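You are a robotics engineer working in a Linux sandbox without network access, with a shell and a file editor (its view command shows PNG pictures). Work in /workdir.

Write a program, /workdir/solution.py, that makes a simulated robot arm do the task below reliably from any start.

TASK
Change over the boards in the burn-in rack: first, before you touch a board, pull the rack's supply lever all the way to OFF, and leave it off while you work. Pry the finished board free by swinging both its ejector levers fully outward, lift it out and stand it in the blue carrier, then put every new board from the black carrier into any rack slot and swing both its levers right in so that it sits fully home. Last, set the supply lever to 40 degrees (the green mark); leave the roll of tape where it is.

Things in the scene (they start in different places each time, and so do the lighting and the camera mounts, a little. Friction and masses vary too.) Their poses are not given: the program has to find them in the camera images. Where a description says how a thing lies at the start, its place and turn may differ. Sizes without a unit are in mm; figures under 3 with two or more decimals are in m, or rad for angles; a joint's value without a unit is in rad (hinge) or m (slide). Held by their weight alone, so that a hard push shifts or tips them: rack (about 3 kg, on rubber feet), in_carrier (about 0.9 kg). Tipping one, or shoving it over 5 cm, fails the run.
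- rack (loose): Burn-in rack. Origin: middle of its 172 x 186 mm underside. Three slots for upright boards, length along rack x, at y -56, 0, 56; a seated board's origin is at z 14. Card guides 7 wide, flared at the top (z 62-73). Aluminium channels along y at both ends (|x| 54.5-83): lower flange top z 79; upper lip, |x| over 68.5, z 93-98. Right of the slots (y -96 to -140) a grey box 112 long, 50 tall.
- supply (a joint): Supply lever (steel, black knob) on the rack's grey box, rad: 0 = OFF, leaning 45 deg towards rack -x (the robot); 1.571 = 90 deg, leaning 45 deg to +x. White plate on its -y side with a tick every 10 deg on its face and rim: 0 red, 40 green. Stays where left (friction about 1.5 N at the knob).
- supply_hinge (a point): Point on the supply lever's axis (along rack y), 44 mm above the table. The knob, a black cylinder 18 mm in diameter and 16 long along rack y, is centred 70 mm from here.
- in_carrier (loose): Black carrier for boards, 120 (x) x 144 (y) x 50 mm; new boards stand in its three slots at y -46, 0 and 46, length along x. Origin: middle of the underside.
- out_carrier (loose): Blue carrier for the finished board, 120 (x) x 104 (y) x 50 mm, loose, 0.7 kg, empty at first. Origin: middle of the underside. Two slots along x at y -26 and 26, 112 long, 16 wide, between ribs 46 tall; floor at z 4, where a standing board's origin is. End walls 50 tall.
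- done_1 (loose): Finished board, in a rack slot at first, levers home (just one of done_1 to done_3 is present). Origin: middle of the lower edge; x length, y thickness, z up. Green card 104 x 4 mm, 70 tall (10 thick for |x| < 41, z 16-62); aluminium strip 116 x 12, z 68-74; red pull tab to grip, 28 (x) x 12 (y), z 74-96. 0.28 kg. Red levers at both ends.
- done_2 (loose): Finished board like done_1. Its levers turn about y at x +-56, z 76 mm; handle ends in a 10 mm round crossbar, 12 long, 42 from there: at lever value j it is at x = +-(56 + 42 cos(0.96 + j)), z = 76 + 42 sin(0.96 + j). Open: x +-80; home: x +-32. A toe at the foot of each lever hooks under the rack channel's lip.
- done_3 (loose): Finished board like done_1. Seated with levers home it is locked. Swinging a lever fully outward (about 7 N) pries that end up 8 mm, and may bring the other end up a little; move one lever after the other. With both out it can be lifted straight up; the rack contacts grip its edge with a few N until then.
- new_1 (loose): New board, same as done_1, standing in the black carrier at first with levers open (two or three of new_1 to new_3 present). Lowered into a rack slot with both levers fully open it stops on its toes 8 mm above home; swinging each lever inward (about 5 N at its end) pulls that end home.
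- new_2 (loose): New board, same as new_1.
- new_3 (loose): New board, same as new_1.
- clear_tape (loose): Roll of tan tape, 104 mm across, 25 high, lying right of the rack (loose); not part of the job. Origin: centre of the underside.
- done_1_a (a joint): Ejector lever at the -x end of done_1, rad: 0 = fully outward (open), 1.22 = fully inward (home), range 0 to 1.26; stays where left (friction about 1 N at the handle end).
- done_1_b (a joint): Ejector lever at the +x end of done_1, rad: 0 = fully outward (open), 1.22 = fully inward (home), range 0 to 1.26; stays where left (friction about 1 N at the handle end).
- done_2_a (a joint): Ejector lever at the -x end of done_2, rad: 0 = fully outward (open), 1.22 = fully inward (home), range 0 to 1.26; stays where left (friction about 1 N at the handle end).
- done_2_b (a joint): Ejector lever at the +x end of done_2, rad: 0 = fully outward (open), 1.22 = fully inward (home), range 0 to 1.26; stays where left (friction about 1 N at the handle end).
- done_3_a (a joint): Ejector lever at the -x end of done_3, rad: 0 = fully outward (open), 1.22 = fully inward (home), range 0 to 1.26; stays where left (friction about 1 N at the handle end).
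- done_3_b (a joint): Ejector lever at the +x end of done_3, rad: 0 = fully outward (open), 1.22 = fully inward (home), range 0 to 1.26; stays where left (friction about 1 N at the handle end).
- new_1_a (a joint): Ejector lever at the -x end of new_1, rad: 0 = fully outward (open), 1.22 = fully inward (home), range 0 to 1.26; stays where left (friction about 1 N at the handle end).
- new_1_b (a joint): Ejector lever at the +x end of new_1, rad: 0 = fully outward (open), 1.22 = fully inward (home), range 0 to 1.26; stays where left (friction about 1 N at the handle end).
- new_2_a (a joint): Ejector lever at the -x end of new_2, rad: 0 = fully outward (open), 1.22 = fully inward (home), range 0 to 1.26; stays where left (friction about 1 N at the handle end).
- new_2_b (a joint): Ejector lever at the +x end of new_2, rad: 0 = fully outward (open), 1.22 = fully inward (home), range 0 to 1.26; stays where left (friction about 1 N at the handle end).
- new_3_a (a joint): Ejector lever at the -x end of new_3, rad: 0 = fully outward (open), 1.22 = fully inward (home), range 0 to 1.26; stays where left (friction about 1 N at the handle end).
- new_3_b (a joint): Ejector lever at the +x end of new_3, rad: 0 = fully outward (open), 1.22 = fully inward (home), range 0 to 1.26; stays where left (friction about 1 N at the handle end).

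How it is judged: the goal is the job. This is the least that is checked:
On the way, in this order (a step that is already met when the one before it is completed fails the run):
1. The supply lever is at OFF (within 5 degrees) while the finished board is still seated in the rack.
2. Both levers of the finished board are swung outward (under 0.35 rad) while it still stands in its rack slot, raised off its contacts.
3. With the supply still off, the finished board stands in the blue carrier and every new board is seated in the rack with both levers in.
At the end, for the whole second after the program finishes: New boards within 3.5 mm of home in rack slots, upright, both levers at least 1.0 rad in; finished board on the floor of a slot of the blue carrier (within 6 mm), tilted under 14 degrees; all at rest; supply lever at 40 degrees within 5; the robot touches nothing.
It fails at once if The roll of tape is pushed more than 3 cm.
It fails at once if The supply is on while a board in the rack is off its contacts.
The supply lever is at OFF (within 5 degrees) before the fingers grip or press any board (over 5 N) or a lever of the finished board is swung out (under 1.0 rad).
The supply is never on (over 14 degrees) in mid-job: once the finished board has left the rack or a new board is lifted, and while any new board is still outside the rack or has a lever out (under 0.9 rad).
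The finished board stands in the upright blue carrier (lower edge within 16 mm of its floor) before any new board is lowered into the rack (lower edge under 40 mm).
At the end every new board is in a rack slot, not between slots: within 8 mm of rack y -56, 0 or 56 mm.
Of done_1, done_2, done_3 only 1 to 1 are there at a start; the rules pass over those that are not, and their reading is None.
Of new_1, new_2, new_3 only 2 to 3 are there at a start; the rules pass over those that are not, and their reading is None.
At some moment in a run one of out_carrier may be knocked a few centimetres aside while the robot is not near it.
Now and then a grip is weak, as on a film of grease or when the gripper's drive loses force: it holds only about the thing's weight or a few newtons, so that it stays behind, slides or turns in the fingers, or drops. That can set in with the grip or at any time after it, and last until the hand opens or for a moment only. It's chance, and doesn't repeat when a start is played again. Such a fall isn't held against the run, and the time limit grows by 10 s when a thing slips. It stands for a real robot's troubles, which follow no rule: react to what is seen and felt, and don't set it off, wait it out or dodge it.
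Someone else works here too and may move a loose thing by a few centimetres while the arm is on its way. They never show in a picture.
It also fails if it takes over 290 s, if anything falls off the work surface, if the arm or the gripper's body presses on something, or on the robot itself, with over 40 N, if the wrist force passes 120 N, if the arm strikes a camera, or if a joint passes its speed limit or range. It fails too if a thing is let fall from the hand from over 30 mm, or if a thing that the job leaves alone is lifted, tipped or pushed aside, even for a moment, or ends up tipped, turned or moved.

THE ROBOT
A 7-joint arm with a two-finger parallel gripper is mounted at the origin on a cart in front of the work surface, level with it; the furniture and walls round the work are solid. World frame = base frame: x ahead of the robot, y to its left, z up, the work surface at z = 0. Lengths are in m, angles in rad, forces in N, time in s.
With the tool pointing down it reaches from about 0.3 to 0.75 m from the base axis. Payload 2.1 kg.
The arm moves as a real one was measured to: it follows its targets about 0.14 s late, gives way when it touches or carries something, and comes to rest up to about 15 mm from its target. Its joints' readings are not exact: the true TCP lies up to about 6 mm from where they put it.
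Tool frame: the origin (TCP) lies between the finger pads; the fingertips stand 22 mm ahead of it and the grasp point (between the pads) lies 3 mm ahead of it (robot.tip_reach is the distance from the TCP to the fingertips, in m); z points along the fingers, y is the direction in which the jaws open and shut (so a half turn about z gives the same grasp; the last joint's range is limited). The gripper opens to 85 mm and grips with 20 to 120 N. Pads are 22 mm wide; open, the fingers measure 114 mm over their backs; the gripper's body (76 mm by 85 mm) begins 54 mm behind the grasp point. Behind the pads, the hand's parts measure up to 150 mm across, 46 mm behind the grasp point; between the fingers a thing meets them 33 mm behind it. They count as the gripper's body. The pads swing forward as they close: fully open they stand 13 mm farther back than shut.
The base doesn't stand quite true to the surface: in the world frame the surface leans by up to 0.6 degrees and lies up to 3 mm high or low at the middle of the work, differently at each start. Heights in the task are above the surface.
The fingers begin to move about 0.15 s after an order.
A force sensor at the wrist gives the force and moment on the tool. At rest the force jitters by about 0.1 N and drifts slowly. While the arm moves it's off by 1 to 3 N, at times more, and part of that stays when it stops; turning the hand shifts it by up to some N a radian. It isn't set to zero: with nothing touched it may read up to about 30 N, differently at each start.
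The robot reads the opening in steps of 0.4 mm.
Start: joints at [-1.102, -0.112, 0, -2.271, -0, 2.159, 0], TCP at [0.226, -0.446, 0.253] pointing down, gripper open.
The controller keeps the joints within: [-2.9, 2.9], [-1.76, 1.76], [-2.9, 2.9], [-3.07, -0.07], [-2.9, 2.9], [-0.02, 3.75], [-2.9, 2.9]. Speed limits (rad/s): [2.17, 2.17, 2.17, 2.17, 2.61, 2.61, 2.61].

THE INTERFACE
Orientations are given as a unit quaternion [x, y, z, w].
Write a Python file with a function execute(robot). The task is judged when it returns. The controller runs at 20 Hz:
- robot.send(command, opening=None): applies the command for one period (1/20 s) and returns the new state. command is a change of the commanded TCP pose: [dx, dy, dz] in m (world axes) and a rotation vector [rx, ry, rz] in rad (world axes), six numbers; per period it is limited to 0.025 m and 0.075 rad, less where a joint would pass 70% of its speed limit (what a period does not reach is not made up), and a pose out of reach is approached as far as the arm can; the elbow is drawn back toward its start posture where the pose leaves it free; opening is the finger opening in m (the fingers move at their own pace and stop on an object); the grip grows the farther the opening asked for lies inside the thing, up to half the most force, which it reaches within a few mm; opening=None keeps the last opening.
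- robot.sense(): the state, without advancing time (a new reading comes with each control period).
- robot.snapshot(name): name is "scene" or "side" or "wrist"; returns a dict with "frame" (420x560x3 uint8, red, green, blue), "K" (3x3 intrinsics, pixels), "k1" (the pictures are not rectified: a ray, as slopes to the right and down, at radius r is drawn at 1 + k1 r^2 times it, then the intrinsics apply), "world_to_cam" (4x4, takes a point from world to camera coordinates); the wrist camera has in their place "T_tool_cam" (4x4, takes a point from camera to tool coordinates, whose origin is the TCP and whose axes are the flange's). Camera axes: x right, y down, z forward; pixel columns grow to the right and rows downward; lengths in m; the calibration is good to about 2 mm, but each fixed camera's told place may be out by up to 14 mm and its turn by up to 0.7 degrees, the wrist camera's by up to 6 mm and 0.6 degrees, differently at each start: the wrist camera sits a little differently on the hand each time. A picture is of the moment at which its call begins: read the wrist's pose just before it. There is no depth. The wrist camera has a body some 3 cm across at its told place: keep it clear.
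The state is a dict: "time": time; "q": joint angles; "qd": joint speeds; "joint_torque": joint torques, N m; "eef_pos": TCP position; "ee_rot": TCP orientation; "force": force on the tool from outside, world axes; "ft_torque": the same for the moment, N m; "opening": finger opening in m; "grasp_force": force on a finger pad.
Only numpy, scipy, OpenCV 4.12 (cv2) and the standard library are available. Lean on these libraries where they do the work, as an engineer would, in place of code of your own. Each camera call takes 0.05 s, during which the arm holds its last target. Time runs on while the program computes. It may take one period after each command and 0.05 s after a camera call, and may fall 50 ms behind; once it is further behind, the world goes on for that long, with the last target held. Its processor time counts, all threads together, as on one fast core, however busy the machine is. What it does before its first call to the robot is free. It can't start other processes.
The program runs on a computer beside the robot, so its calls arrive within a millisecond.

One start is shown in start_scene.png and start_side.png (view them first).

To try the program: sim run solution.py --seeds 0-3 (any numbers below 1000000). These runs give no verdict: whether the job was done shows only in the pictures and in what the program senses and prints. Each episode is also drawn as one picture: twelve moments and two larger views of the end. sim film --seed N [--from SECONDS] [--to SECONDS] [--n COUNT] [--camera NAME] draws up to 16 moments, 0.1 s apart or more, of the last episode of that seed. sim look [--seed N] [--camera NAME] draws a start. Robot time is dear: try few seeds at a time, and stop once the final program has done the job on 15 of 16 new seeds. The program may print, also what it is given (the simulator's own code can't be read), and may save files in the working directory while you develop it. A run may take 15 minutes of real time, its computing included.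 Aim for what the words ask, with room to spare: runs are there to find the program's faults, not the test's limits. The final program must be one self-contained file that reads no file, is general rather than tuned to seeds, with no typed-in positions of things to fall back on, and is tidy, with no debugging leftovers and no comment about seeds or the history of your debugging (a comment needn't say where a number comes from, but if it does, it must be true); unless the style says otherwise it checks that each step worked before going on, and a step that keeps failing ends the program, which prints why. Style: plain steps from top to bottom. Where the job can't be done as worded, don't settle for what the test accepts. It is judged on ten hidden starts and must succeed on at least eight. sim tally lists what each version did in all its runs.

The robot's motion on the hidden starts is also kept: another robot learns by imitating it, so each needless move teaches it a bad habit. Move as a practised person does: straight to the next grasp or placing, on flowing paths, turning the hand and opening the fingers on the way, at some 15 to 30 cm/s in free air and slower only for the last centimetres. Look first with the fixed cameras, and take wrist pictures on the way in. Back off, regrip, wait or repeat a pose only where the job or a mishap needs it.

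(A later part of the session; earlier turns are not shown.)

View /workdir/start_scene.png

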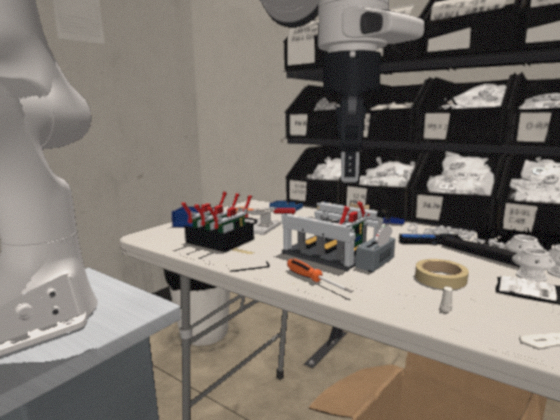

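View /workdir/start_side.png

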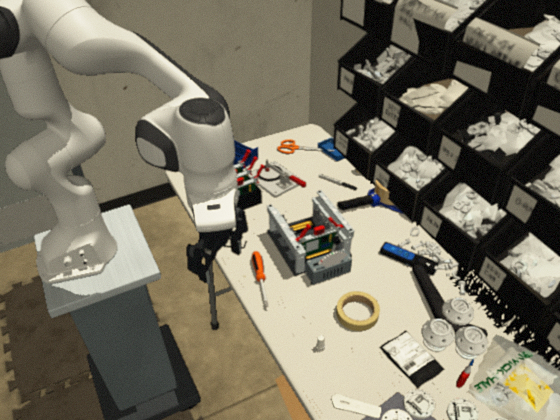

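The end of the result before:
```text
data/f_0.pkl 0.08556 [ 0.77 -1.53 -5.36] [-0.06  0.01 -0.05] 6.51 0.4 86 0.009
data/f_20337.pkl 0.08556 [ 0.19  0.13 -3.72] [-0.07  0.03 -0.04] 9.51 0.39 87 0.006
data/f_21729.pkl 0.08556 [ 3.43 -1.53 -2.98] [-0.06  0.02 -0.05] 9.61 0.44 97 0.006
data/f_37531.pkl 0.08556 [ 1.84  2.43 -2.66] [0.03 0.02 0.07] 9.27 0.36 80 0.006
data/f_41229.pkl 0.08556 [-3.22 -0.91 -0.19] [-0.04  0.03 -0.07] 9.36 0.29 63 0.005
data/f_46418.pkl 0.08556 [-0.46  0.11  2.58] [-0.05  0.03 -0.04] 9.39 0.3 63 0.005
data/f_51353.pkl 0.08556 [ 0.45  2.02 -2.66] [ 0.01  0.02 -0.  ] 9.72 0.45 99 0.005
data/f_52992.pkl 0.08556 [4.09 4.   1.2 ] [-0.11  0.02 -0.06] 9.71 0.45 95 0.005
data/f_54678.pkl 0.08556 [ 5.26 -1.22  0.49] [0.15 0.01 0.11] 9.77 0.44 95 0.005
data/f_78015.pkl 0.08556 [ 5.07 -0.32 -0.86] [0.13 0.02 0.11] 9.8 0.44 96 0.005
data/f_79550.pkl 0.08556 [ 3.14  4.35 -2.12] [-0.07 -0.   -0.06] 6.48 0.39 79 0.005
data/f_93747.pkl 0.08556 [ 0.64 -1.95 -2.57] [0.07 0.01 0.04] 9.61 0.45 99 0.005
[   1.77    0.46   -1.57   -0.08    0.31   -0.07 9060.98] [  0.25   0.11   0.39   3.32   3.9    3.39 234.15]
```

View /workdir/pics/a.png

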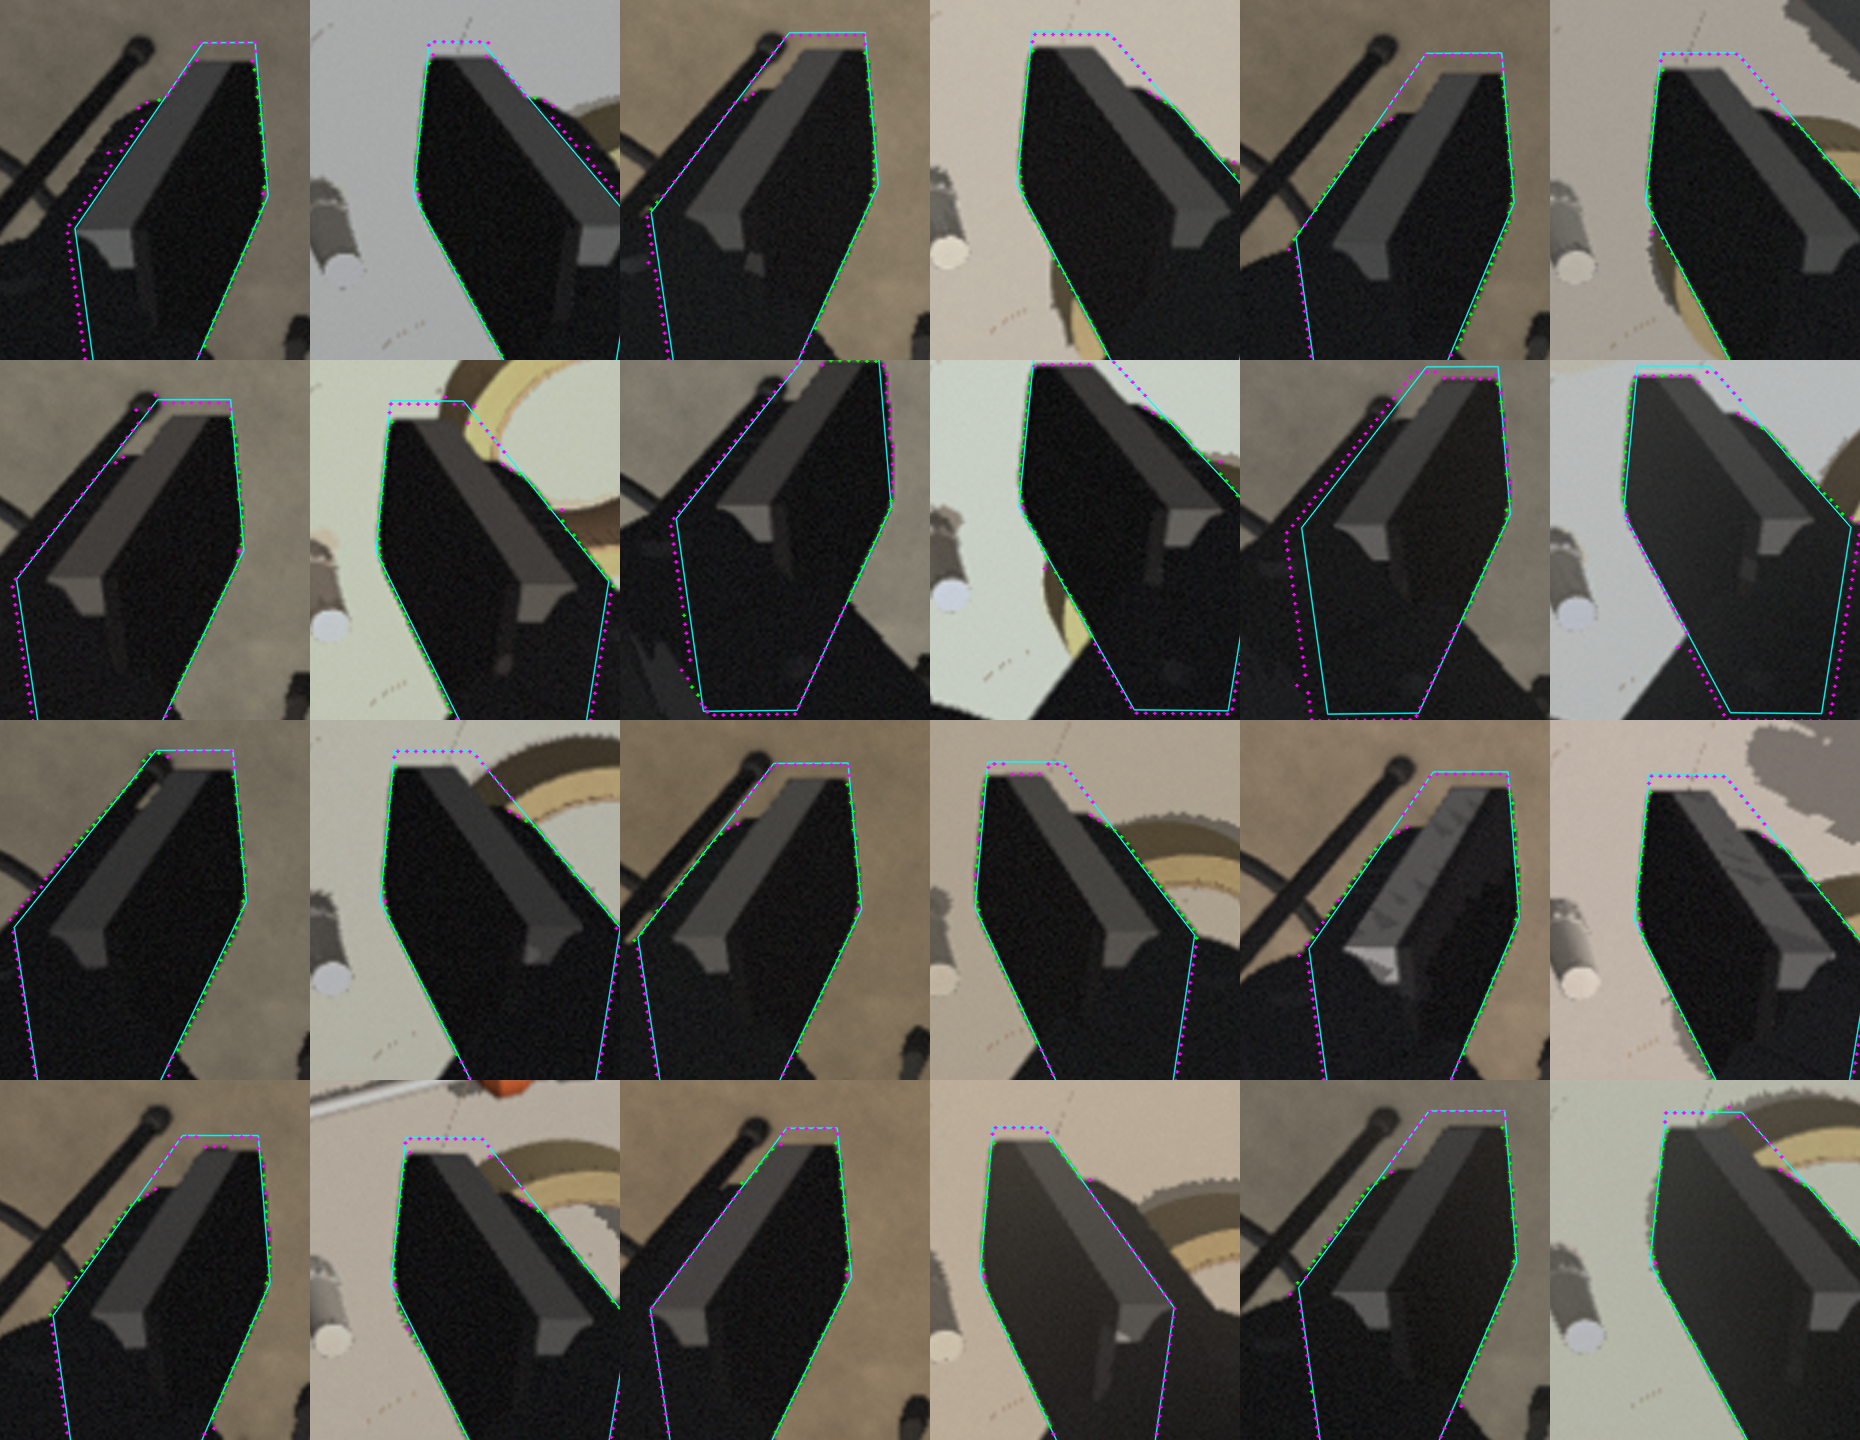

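```bash
cd /workdir; cat > dev/a.py <<'E'
import pickle,numpy as np,cv2
pics,log=pickle.load(open('data/s0.pkl','rb'))
fr=[p for p in pics if p['name']=='wrist']
g=lambda i,a,b:cv2.resize((255*(fr[i]['frame'][260:400,a:b,::-1]/255)**.55).astype(np.uint8),None,fx=6,fy=6,interpolation=cv2.INTER_CUBIC)
cv2.imwrite('pics/a.png',np.vstack([np.hstack([g(0,110,210),g(0,380,560)]),np.hstack([g(3,330,410),g(5,240,350),g(6,250,340)])]))
E
python3 dev/a.py
```

View /workdir/pics/a.png

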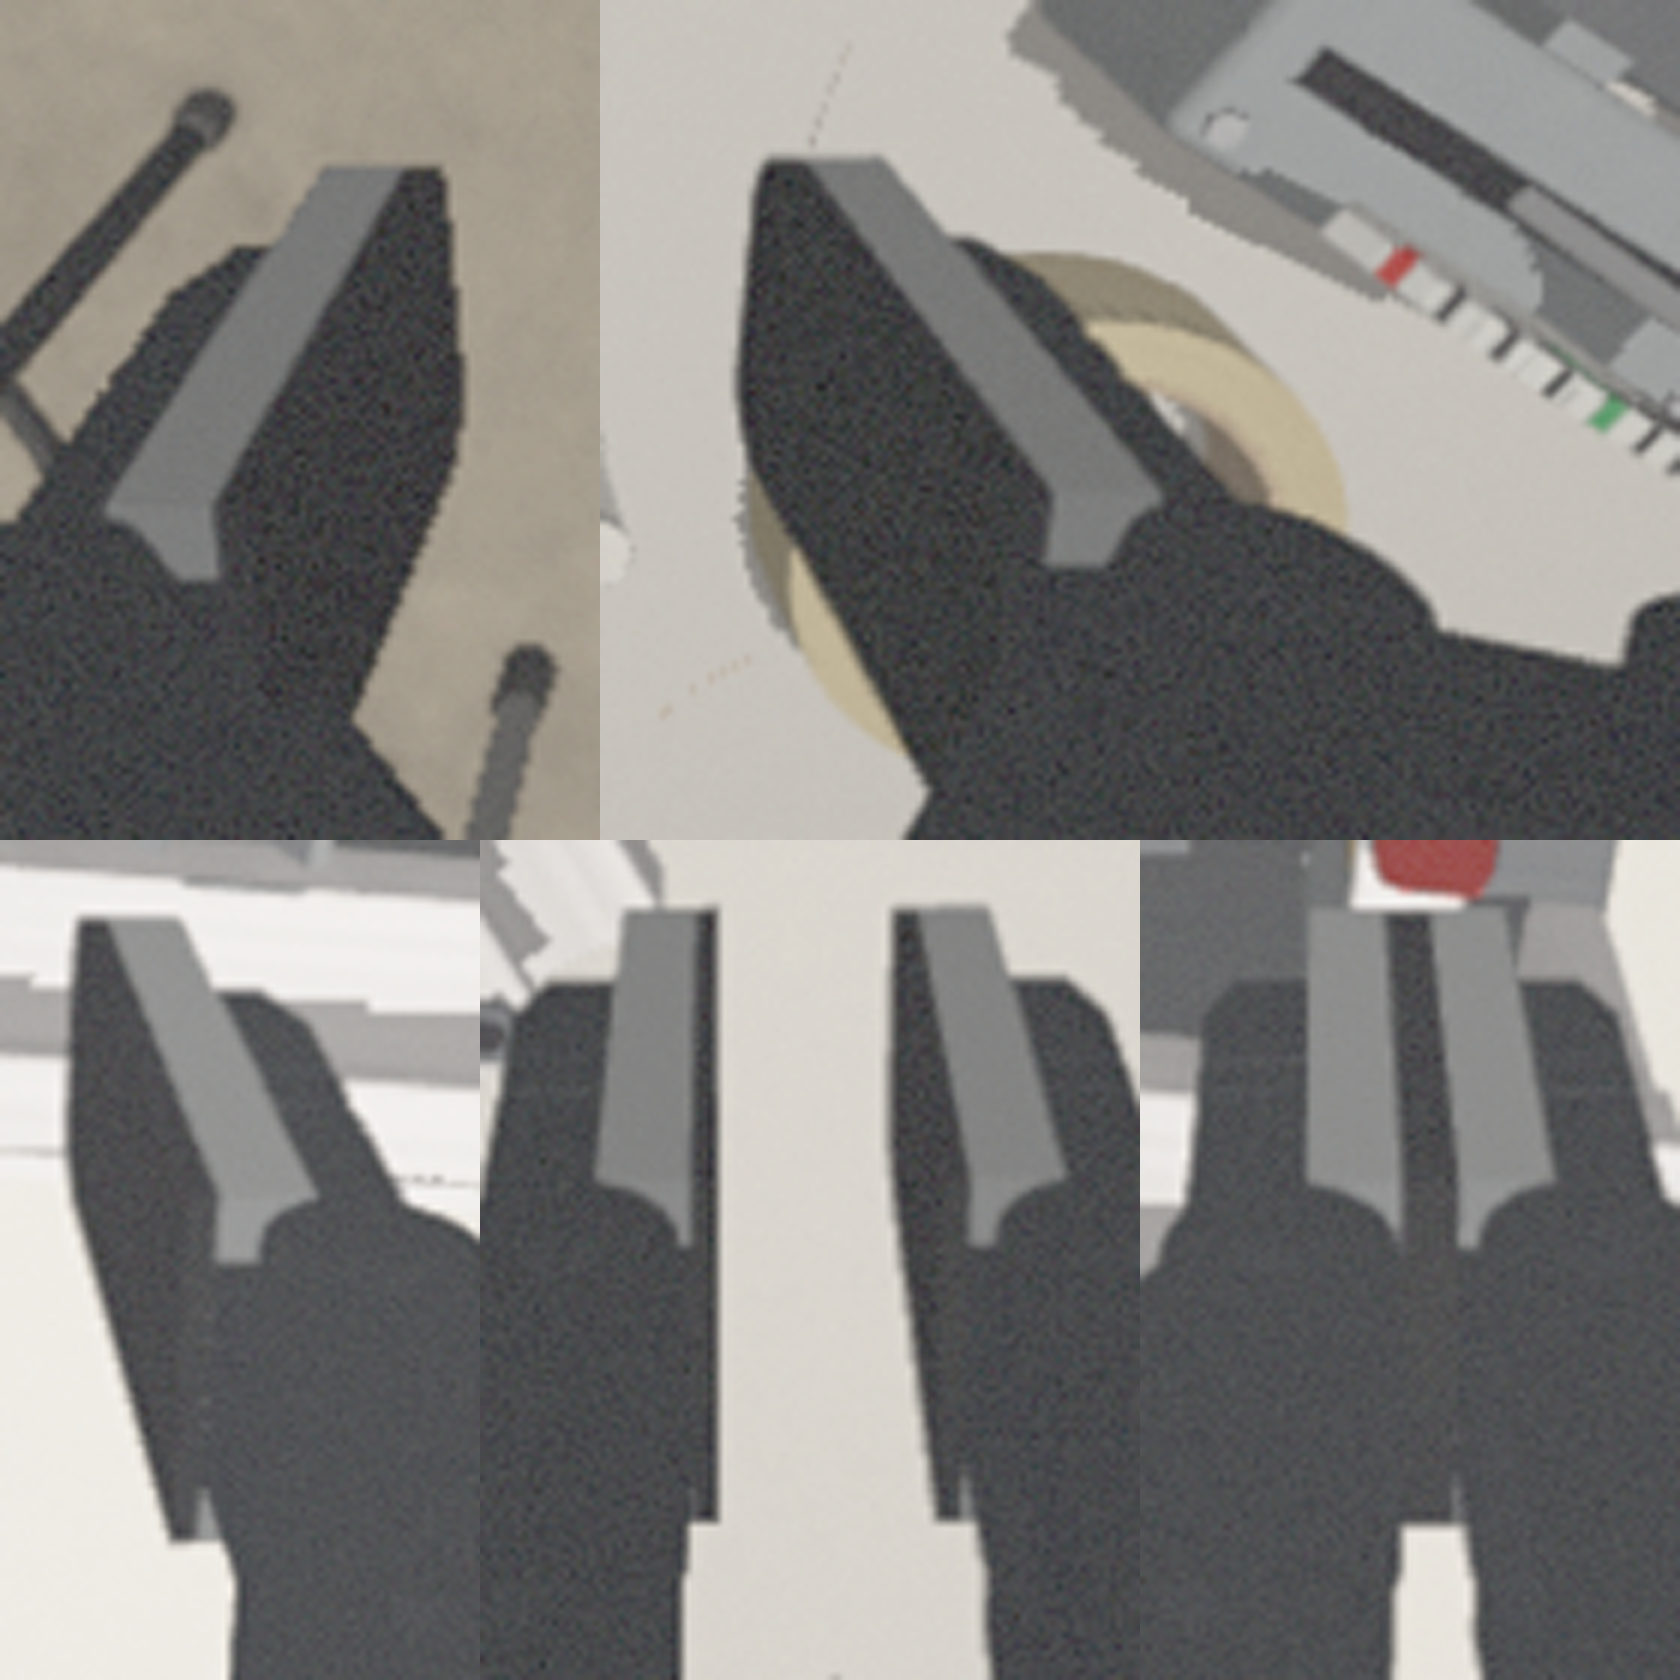

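```bash
cd /workdir; cat > dev/fing.py <<'E'
import pickle,glob,time
from vis import *
np.set_printoptions(precision=2,suppress=True,linewidth=150)
def tipz(op):
    L=57.2;a=12.7-16.0 
    return 22-13*(op/.0856)**2
def pads(op,th=7.5,rc=5,tip=9.,ln=37.5):
    h=op/MM/2
    a=np.linspace(0,np.pi/2,5)
    prof=[(s*(11-rc+rc*np.cos(b)),tip-rc+rc*np.sin(b)) for s in(-1,1) for b in a]+[(-11,tip-ln),(11,tip-ln)]
    return [np.array([(x,s*y,z) for x,z in prof for y in (h,h+th)])*MM for s in(-1,1)]
def backs(op,tip=9):
    h=op/MM/2
    return [box((-16,0),(s*(h+6),s*(h+25)),(tip-60,tip-14)) for s in(-1,1)]+[box((-5,20),(s*(h+1),s*(h+25)),(tip-60,tip-34)) for s in(-1,1)]
if __name__=='__main__':
  ims=[];X=[]
  for f in sorted(glob.glob('data/f_*.pkl')):
    D=pickle.load(open(f,'rb'));sh=D['wrist'];v=View(sh,np.linalg.inv(sh['T_tool_cam']));op=D['s']['opening']
    model=lambda x:[('dark',apply(matrix(x),p)) for p in pads(op,x[6],x[7])]
    t=time.time();x,q,n=fit(v,model,np.r_[np.zeros(6),7,5],[4*MM]*3+[.005]*3+[.5,2],reaches=(18,12,6,3,3),screen=lambda x:[apply(matrix(x),p) for p in backs(op)]);print(f,op,x[:3]*1e3,np.degrees(x[3:6]),x[6:],q.round(2),n,round(time.time()-t,3));X.append(x)
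    im=draw(v,3,model(x));ims.append(np.hstack([im[790:1150,290:600],im[790:1150,1110:1420]]))
  print(np.mean(X,0)*1e3,v.sd*1e3)
  cv2.imwrite('pics/a.png',np.vstack([np.hstack(ims[i:i+3]) for i in range(0,12,3)]))
  pics,log=pickle.load(open('data/s0.pkl','rb'))
  for sh in [p for p in pics if p['name']=='wrist']:
    v=View(sh,np.linalg.inv(sh['T_tool_cam']));op=sh['s']['opening'];tip=tipz(op)
    model=lambda x:[('dark',apply(matrix(x),p)) for p in pads(op,x[6],x[7],tip)]
    x,q,n=fit(v,model,np.r_[np.zeros(6),7,5],[4*MM]*3+[.001]*3+[.1,.1],reaches=(18,12,6,3,3),screen=lambda x:[apply(matrix(x),p) for p in backs(op,tip)]);print(op,tip,x[:3]*1e3,np.degrees(x[3:6]),x[6:],q.round(2),n)
E
python3 dev/fing.py
```

View /workdir/pics/a.png

```text
data/f_0.pkl 0.08556 [ 0.93 -1.49 -5.36] [-0.12  0.03 -0.17] [6.66 5.26] 0.92 94 0.008
data/f_20337.pkl 0.08556 [ 0.44  0.15 -3.53] [-0.09  0.02 -0.09] [6.68 5.19] 0.88 89 0.007
data/f_21729.pkl 0.08556 [ 3.99 -1.58 -2.75] [-0.18  0.02 -0.19] [6.7  5.18] 0.91 91 0.006
data/f_37531.pkl 0.08556 [ 2.28  2.47 -2.47] [0.15 0.   0.18] [6.77 5.08] 0.87 86 0.006
data/f_41229.pkl 0.08556 [-3.2  -1.09  1.46] [0.09 0.01 0.15] [6.73 4.85] 0.84 79 0.006
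data/f_46418.pkl 0.08556 [-0.2   0.24  3.66] [-0.1   0.01 -0.14] [6.74 4.91] 0.84 78 0.006
data/f_51353.pkl 0.08556 [ 0.88  1.96 -2.49] [-0.07  0.01 -0.11] [6.85 5.3 ] 0.85 84 0.006
data/f_52992.pkl 0.08556 [4.37 4.1  1.67] [-0.12 -0.   -0.14] [6.74 5.01] 0.88 83 0.006
data/f_54678.pkl 0.08556 [ 5.61 -1.32  0.73] [0.15 0.   0.16] [6.72 5.02] 0.89 86 0.006
data/f_78015.pkl 0.08556 [ 5.36 -0.43 -0.49] [0.12 0.01 0.16] [6.77 5.13] 0.87 85 0.006
data/f_79550.pkl 0.08556 [ 3.21  4.39 -2.01] [-0.11  0.01 -0.15] [6.69 5.16] 0.9 89 0.006
data/f_93747.pkl 0.08556 [ 0.92 -2.03 -2.34] [ 0.02 -0.01  0.02] [6.83 4.91] 0.85 85 0.006
[   2.05    0.45   -1.16   -0.37    0.18   -0.47 6740.61 5084.22] [  0.22   0.12   0.47   4.08   4.91   3.48 409.47 929.26]
0.08556 9.012146694034413 [ 4.01 -1.62 -2.68] [-0.01  0.   -0.01] [6.99 5.  ] 0.88 88
0.08556 9.012146694034413 [ 3.93 -1.62 -2.73] [-0.01  0.   -0.01] [6.99 5.  ] 0.83 83
0.08556 9.012146694034413 [ 3.95 -1.64 -2.64] [-0.01  0.   -0.01] [6.99 5.  ] 0.81 80
0.040175999999999996 19.136288828718666 [ 3.96 -1.6  -1.32] [-0.01  0.   -0.01] [7. 5.] 0.97 77
0.030132 20.38916246615425 [ 0.93 -1.4   1.27] [ 0. -0.  0.] [7. 5.] 0.56 40
0.011904 21.74859051445541 [ 3.35 -1.52 -3.47] [-0.01  0.   -0.  ] [7. 5.] 0.99 77
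0.0 22.0 [ 4.36  0.   -2.09] [0. 0. 0.] [7. 5.] 0.6 6
0.084816 9.237040335400469 [ 3.64 -1.65 -3.7 ] [-0.01  0.   -0.01] [6.99 5.  ] 0.79 79
0.084816 9.237040335400469 [ 3.82 -1.52 -3.31] [-0.01  0.   -0.01] [7. 5.] 0.72 70
0.084816 9.237040335400469 [ 3.69 -1.64 -3.75] [-0.01  0.   -0.01] [7. 5.] 0.7 70
```

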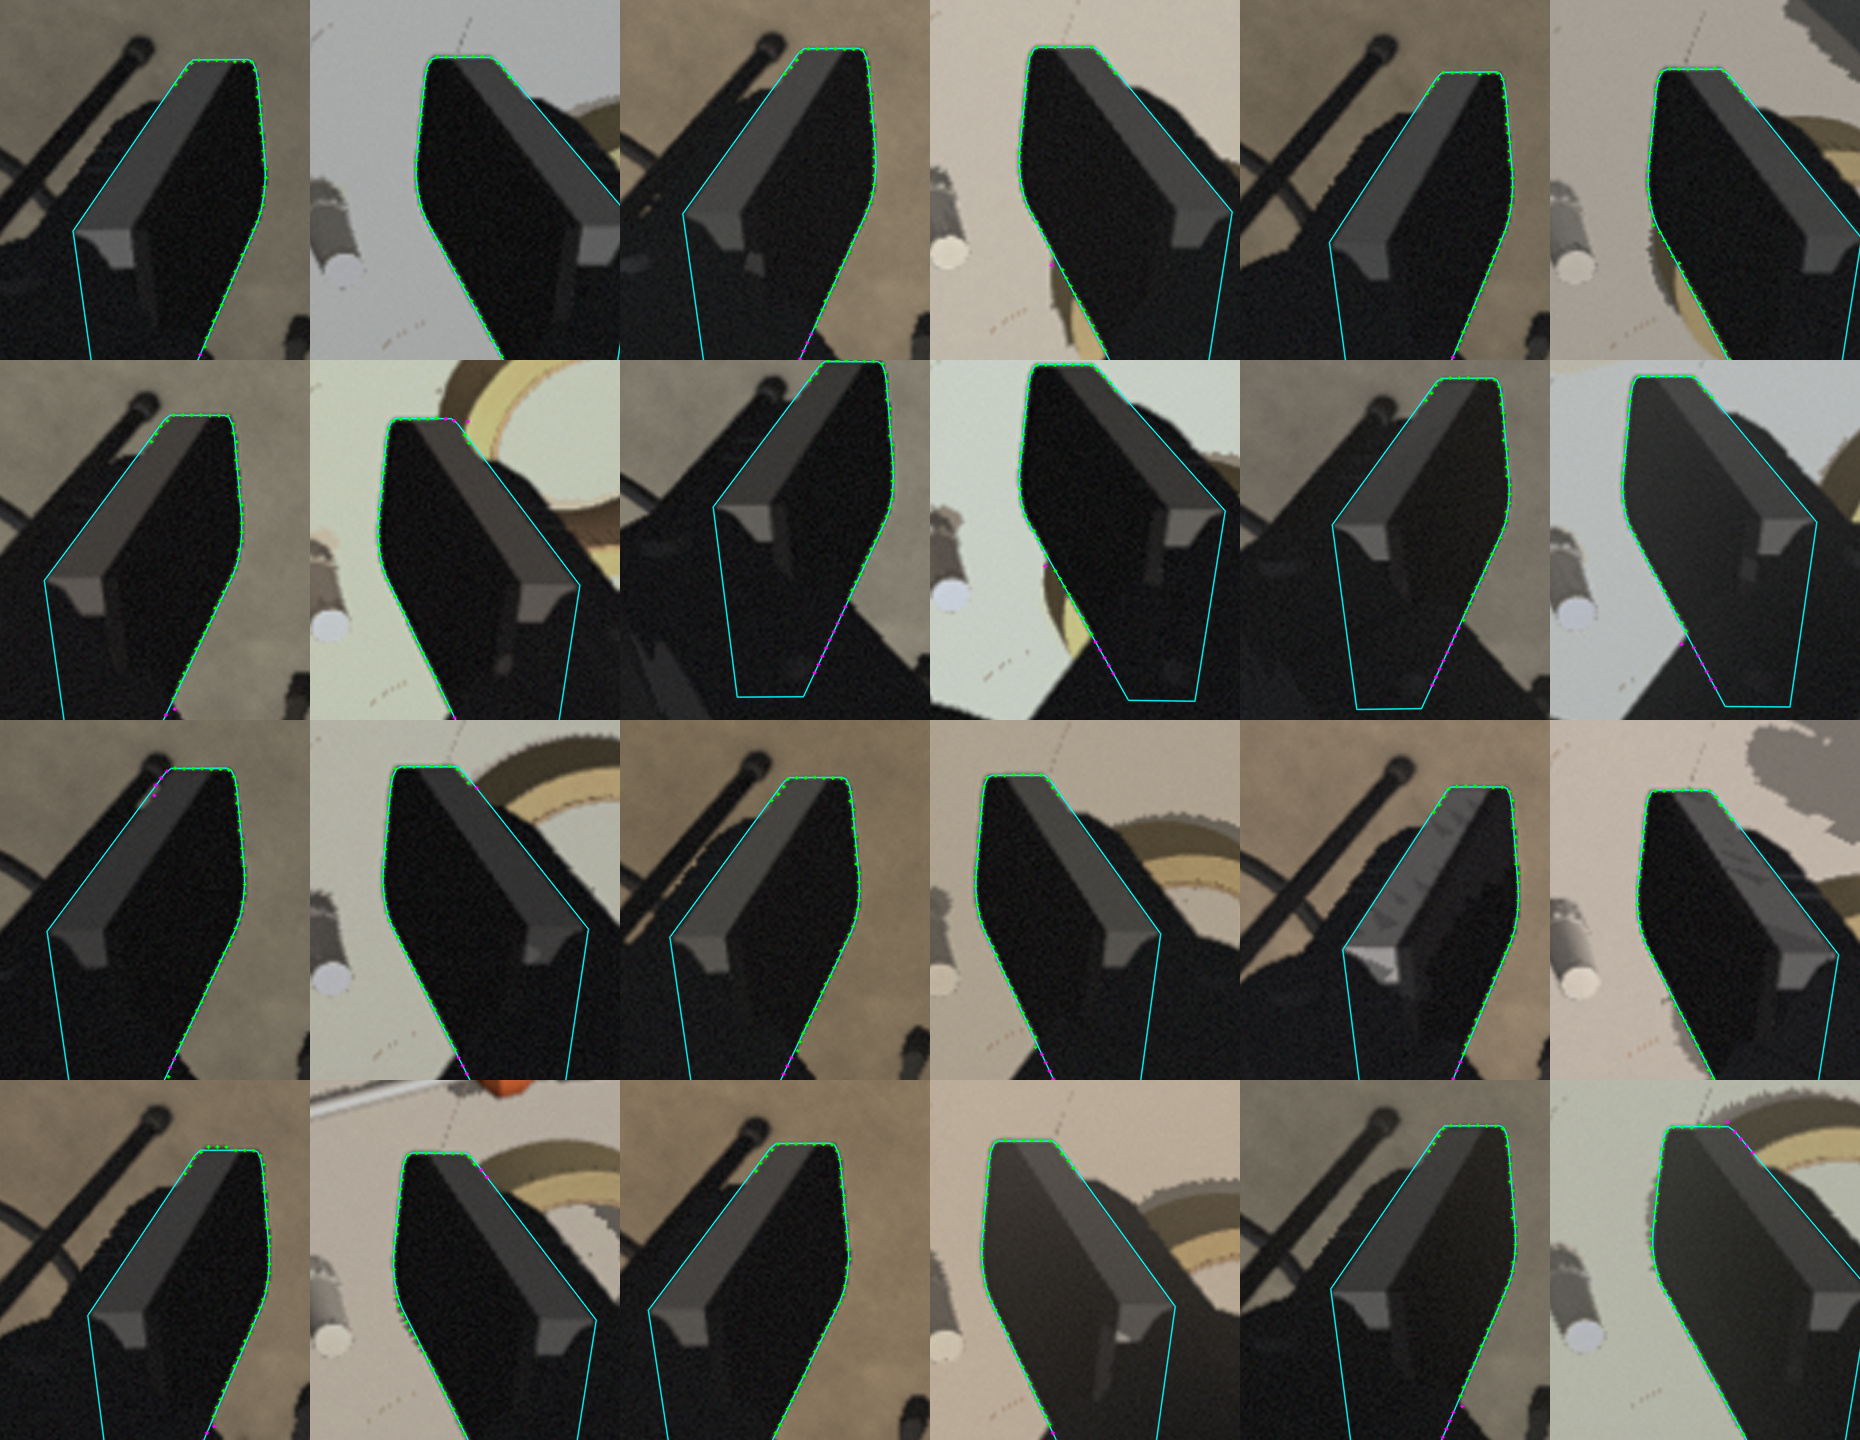

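```bash
cd /workdir; cat > dev/mod.py <<'E'
import pickle,glob,time
from vis import *
from fing import pads,backs,tipz
np.set_printoptions(precision=2,suppress=True,linewidth=170)
G=dict(sx=76,sy=86,sz=98.5,sr=4,gx=37,gy=4.5,gz=16,gr=4,tr=3,ty=6,tx=14,tz=96,cb=1,cr=5,cl=12,ay=4,at0=3.5,at1=3,ky=-118,kx=0,wt=4,rib=36,ribz=46,fl=4,wy=52,wx=60)
def lever(side,j,g):
    parts=[roller((42,0,0),g['cr'],g['cl'],g['cb']),np.vstack([box((12,),(-g['ay'],g['ay']),(-g['at0'],g['at0'])),box((42,),(-g['ay'],g['ay']),(-g['at1'],g['at1']))])]
    T=matrix([56*MM,0,76*MM,0,-(.96+j),0])
    return [apply(T,p)*[side,1,1] for p in parts]
def board(T,ja,jb,g):
    return [('red',apply(T,p)) for p in [rounded((-g['tx'],g['tx']),(-g['ty'],g['ty']),(70,g['tz']),g['tr'])]+lever(-1,ja,g)+lever(1,jb,g)]
def board_screen(T):
    return [apply(T,p) for p in (box((-60,60),(-7,7),(66,75)),box((-52,52),(-3,3),(0,70)),box((-42,42),(-6,6),(15,63)),box((-66,-46),(-7,7),(66,84)),box((46,66),(-7,7),(66,84)))]
def rack(T,g):
    P=[];c,s=ring(g['sr'])
    for a in(-1,1):
        for b in(-1,1):P.append(('dark',np.vstack([np.c_[c+a*g['sx'],s+b*g['sy'],np.full(16,z)] for z in(98,g['sz'])])*MM))
    for y in(-56,0,56):
        for b in(-1,1):P.append(('gold',rounded((-g['gx'],g['gx']),(y+b*g['gy']-g['gr'],y+b*g['gy']+g['gr']),(g['gz']-g['gr'],g['gz']+g['gr']),g['gr'])))
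    return [(c,apply(T,p)) for c,p in P]
def blue(T,g):
    P=[box((s*(g['wx']-g['wt']),s*g['wx']),(-g['wy'],g['wy']),(0,50)) for s in(-1,1)]+[box((-58,58),(-g['wy'],g['wy']),(0,g['fl'])),box((-58,58),(-g['rib'],g['rib']),(0,g['ribz']))]
    return [('blue',apply(T,p)) for p in P]
def hand(op):
    h=op/MM/2;t=tipz(op);P=[]
    for s in(-1,1):
        P+=[box((-12,12),(s*(h-1),s*(h+8)),(t-40,t+.5)),box((-9,9),(s*h,s*(h+16)),(t-40,t-8)),np.vstack([box((-21,21),(s*(h+1),s*(h+22)),(t-48,t-34)),box((-21,21),(s*5,s*68),(-65,-45))])]
    return P+[box((-39,39),(-45,45),(-75,-50))]
def load(f):
    pics=[p for p in pickle.load(open(f,'rb'))[0] if p['name']=='wrist'];sh=pics[0];op=sh['s']['opening']
    v=View(sh,np.linalg.inv(sh['T_tool_cam']))
    x,q,n=fit(v,lambda x:[('dark',apply(matrix(x),p)) for p in pads(op,6.7,5.1)],np.zeros(6),[4*MM]*3+[.005]*3,reaches=(18,12,6,3,3),screen=lambda x:[apply(matrix(x),p) for p in backs(op)])
    C=v.to_cam@matrix(x);V=[]
    for sh in pics[1:]:
        W=tool_matrix(sh['s']);v=View(sh,C@np.linalg.inv(W));v.W=W;v.paint(v.hidden,[apply(W,p) for p in hand(sh['s']['opening'])]);V.append(v)
    return V
def pts(*a): return np.array(a,float)*MM
def board_marks(j):
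    on=[(x,0,94) for x in(-10,0,10)];off=[]
    for s in(-1,1):
        for r in(42,42,28):
            x,z=s*(56+r*np.cos(.96+j)),round(76+r*np.sin(.96+j));on+=[(x,0,z)]
    off=[(s*21,0,110) for s in(-1,1)]+[(0,s*20,94) for s in(-1,1)]
    return [('red',1,pts(*on)),('red',-.4,pts(*off))]
RACK_MARKS=[('gold',1,pts(*[(x,y+b,18) for x in(-30,-15,0,15,30) for y in(-56,0,56) for b in(-4,4)])),('gold',-.5,pts(*[(x,y,18) for x in(-44,44) for y in(-56,0,56)]))]
BLUE_MARKS=[('blue',1,pts(*[(x,y,z) for x in(-57,57) for y in(-48,0,48) for z in(2,48)],*[(0,y,2) for y in(-48,48)]))]
if __name__=='__main__':
    ims=[];out=[]
    for f in ['data/s0.pkl']+sorted(glob.glob('data/t*.pkl')):
        V=load(f);t=time.time()
        b,sc=search(V[0],board_marks(1.22),(.54,-.26,.014),.15,np.radians(np.arange(-24,25,4)));print(f,b,sc,time.time()-t)
        best=[]
        for s in(-56,0,56):
            c=apply(matrix(b),[0,-s*MM,-.014]);r,sc=search(V[0],RACK_MARKS,c,.006,[b[5]],2*MM);best.append((sc,s,r))
        print([round(x[0],2) for x in best]);_,slot,r=max(best,key=lambda x:x[0])
        for i in range(6):
            v=V[i];B=lambda x:matrix(x)@matrix([x[6],slot*MM+x[7],.014,0,0,0])
            model=lambda x:rack(matrix(x),G)+board(B(x),x[8],x[9],G)
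            x,q,n=fit(v,model,np.r_[r[:6],0,0,1.22,1.22],[.005]*3+[.01,.01,.05,.001,.001,.03,.03],reaches=(12,8,5,3,3));print(x[:3]*1e3,np.degrees(x[3:6]),x[6:8]*1e3,x[8:],round(q,2),n)
            if i==0:r=x
            out.append((f,i,'rack',slot,x))
            if i in(1,3) and len(ims)<4:ims.append(draw(v,2,model(x)))
    pickle.dump(out,open('data/init.pkl','wb'))
    cv2.imwrite('pics/a.png',np.vstack([np.hstack(ims[i:i+2]) for i in range(0,4,2)]))
E
python3 dev/mod.py
```

View /workdir/pics/a.png

```text
data/s0.pkl [ 0.5  -0.26  0.01  0.    0.   -0.07] 0.9043980836868286 0.00632166862487793
[0.19, 0.49, 0.82]
[ 499.05 -314.06    2.28] [-0.26 -0.12 -5.84] [-0.54  0.16] [1.21 1.22] 0.57 134
[ 499.56 -315.05    2.49] [-0.67 -0.23 -5.97] [-0.75  0.31] [1.21 1.22] 0.6 196
[ 499.13 -313.41    2.1 ] [ 0.01  0.01 -5.62] [-0.55 -0.57] [1.21 1.23] 0.59 222
[ 498.63 -312.61    3.38] [-0.44 -0.01 -5.77] [-0.4  -0.72] [1.22 1.22] 0.55 168
[ 498.22 -313.6     1.78] [-0.51 -0.03 -6.44] [ 0.1  -0.38] [1.22 1.21] 0.54 194
[ 499.95 -315.07    2.72] [-0.86 -0.3  -5.95] [-0.49  0.31] [1.2  1.22] 0.55 184
data/t20337.pkl [ 0.51 -0.26  0.01  0.    0.    0.35] 0.7262124419212341 0.005213737487792969
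[0.03, 0.21, 0.39]
[ 528.21 -323.26    2.88] [-0.25 -0.   18.64] [0.03 0.59] [1.22 1.22] 0.11 28
[ 528.78 -324.96    3.4 ] [-0.27  0.06 17.63] [0.1  0.08] [1.22 1.22] 0.05 21
[ 526.88 -325.65    4.46] [-0.5  -0.05 16.35] [-0.3   0.13] [1.22 1.22] 0.12 40
[ 526.64 -325.68    4.26] [-0.47 -0.04 15.83] [-0.12  0.35] [1.22 1.22] 0.11 37
[ 526.23 -324.68    4.34] [-0.36 -0.19 19.84] [-0.31  0.15] [1.22 1.23] 0.09 34
[ 529.24 -325.78    2.92] [-0.21 -0.08 12.78] [0.11 0.07] [1.22 1.22] 0.08 19
data/t46418.pkl [ 0.52 -0.27  0.01  0.    0.    0.21] 0.5623611211776733 0.0051724910736083984
[0.03, 0.01, 0.02]
[ 522.72 -208.57    2.99] [0.29 0.2  9.55] [ 0.04 -0.56] [1.22 1.22] 0.08 18
[ 528.4  -211.57    0.55] [-0.03  0.42  3.95] [-0.01  0.04] [1.22 1.22] 0.04 15
[ 522.76 -213.79    9.04] [-0.28  0.48  2.18] [0.35 0.73] [1.23 1.22] 0.13 42
[ 523.53 -211.98   -0.39] [-0.01  0.25  4.72] [0.08 0.41] [1.22 1.22] 0.09 27
[ 521.82 -213.03    1.07] [0.25 0.16 5.76] [-0.1   0.15] [1.22 1.22] 0.1 38
[ 522.65 -216.      4.86] [0.33 0.17 7.55] [-0.   -0.01] [1.22 1.22] 0.07 17
data/t78015.pkl [ 0.51 -0.21  0.01  0.    0.   -0.21] 1.0 0.0050525665283203125
[0.36, 0.54, 0.45]
[ 507.97 -210.3     2.53] [ 1.03 -0.09 -4.81] [-0.28 -1.23] [1.22 1.23] 0.39 116
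[ 507.84 -210.41    1.36] [ 1.02  0.14 -5.42] [0. 0.] [1.22 1.22] 0.5 90
[ 510.   -211.14    1.35] [ 1.07 -0.07 -5.13] [-1.15  0.32] [1.21 1.24] 0.46 161
[ 508.08 -211.62    3.54] [ 1.2  -0.04 -4.81] [-0.11  0.2 ] [1.22 1.22] 0.38 137
[ 507.21 -211.38    2.19] [ 0.94  0.27 -5.  ] [1.06 0.13] [1.24 1.22] 0.46 199
[ 508.82 -210.08    0.97] [ 0.54  0.02 -5.06] [-1.   0.4] [1.21 1.23] 0.56 156
data/t79550.pkl [ 0.54 -0.22  0.01  0.    0.    0.35] 0.6634761095046997 0.0051326751708984375
[0.11, 0.29, 0.26]
[ 545.65 -220.75   -1.16] [-0.36  0.11 17.21] [-0.02  0.39] [1.22 1.22] 0.12 31
[ 554.66 -219.31    1.05] [-0.41  0.37 11.5 ] [ 0.3 -0.2] [1.22 1.22] 0.14 30
[ 551.22 -220.17    2.17] [-1.03  0.32 13.16] [0.11 1.2 ] [1.22 1.22] 0.16 44
[ 545.78 -221.64    3.24] [-1.04  0.26 15.01] [-0.04  1.12] [1.22 1.22] 0.14 40
[ 538.19 -222.67    2.51] [-0.49  0.01 12.08] [-0.16  0.39] [1.22 1.22] 0.12 47
[ 545.84 -223.31   -1.47] [-0.44  0.09 14.58] [0.04 0.19] [1.22 1.22] 0.13 29
```

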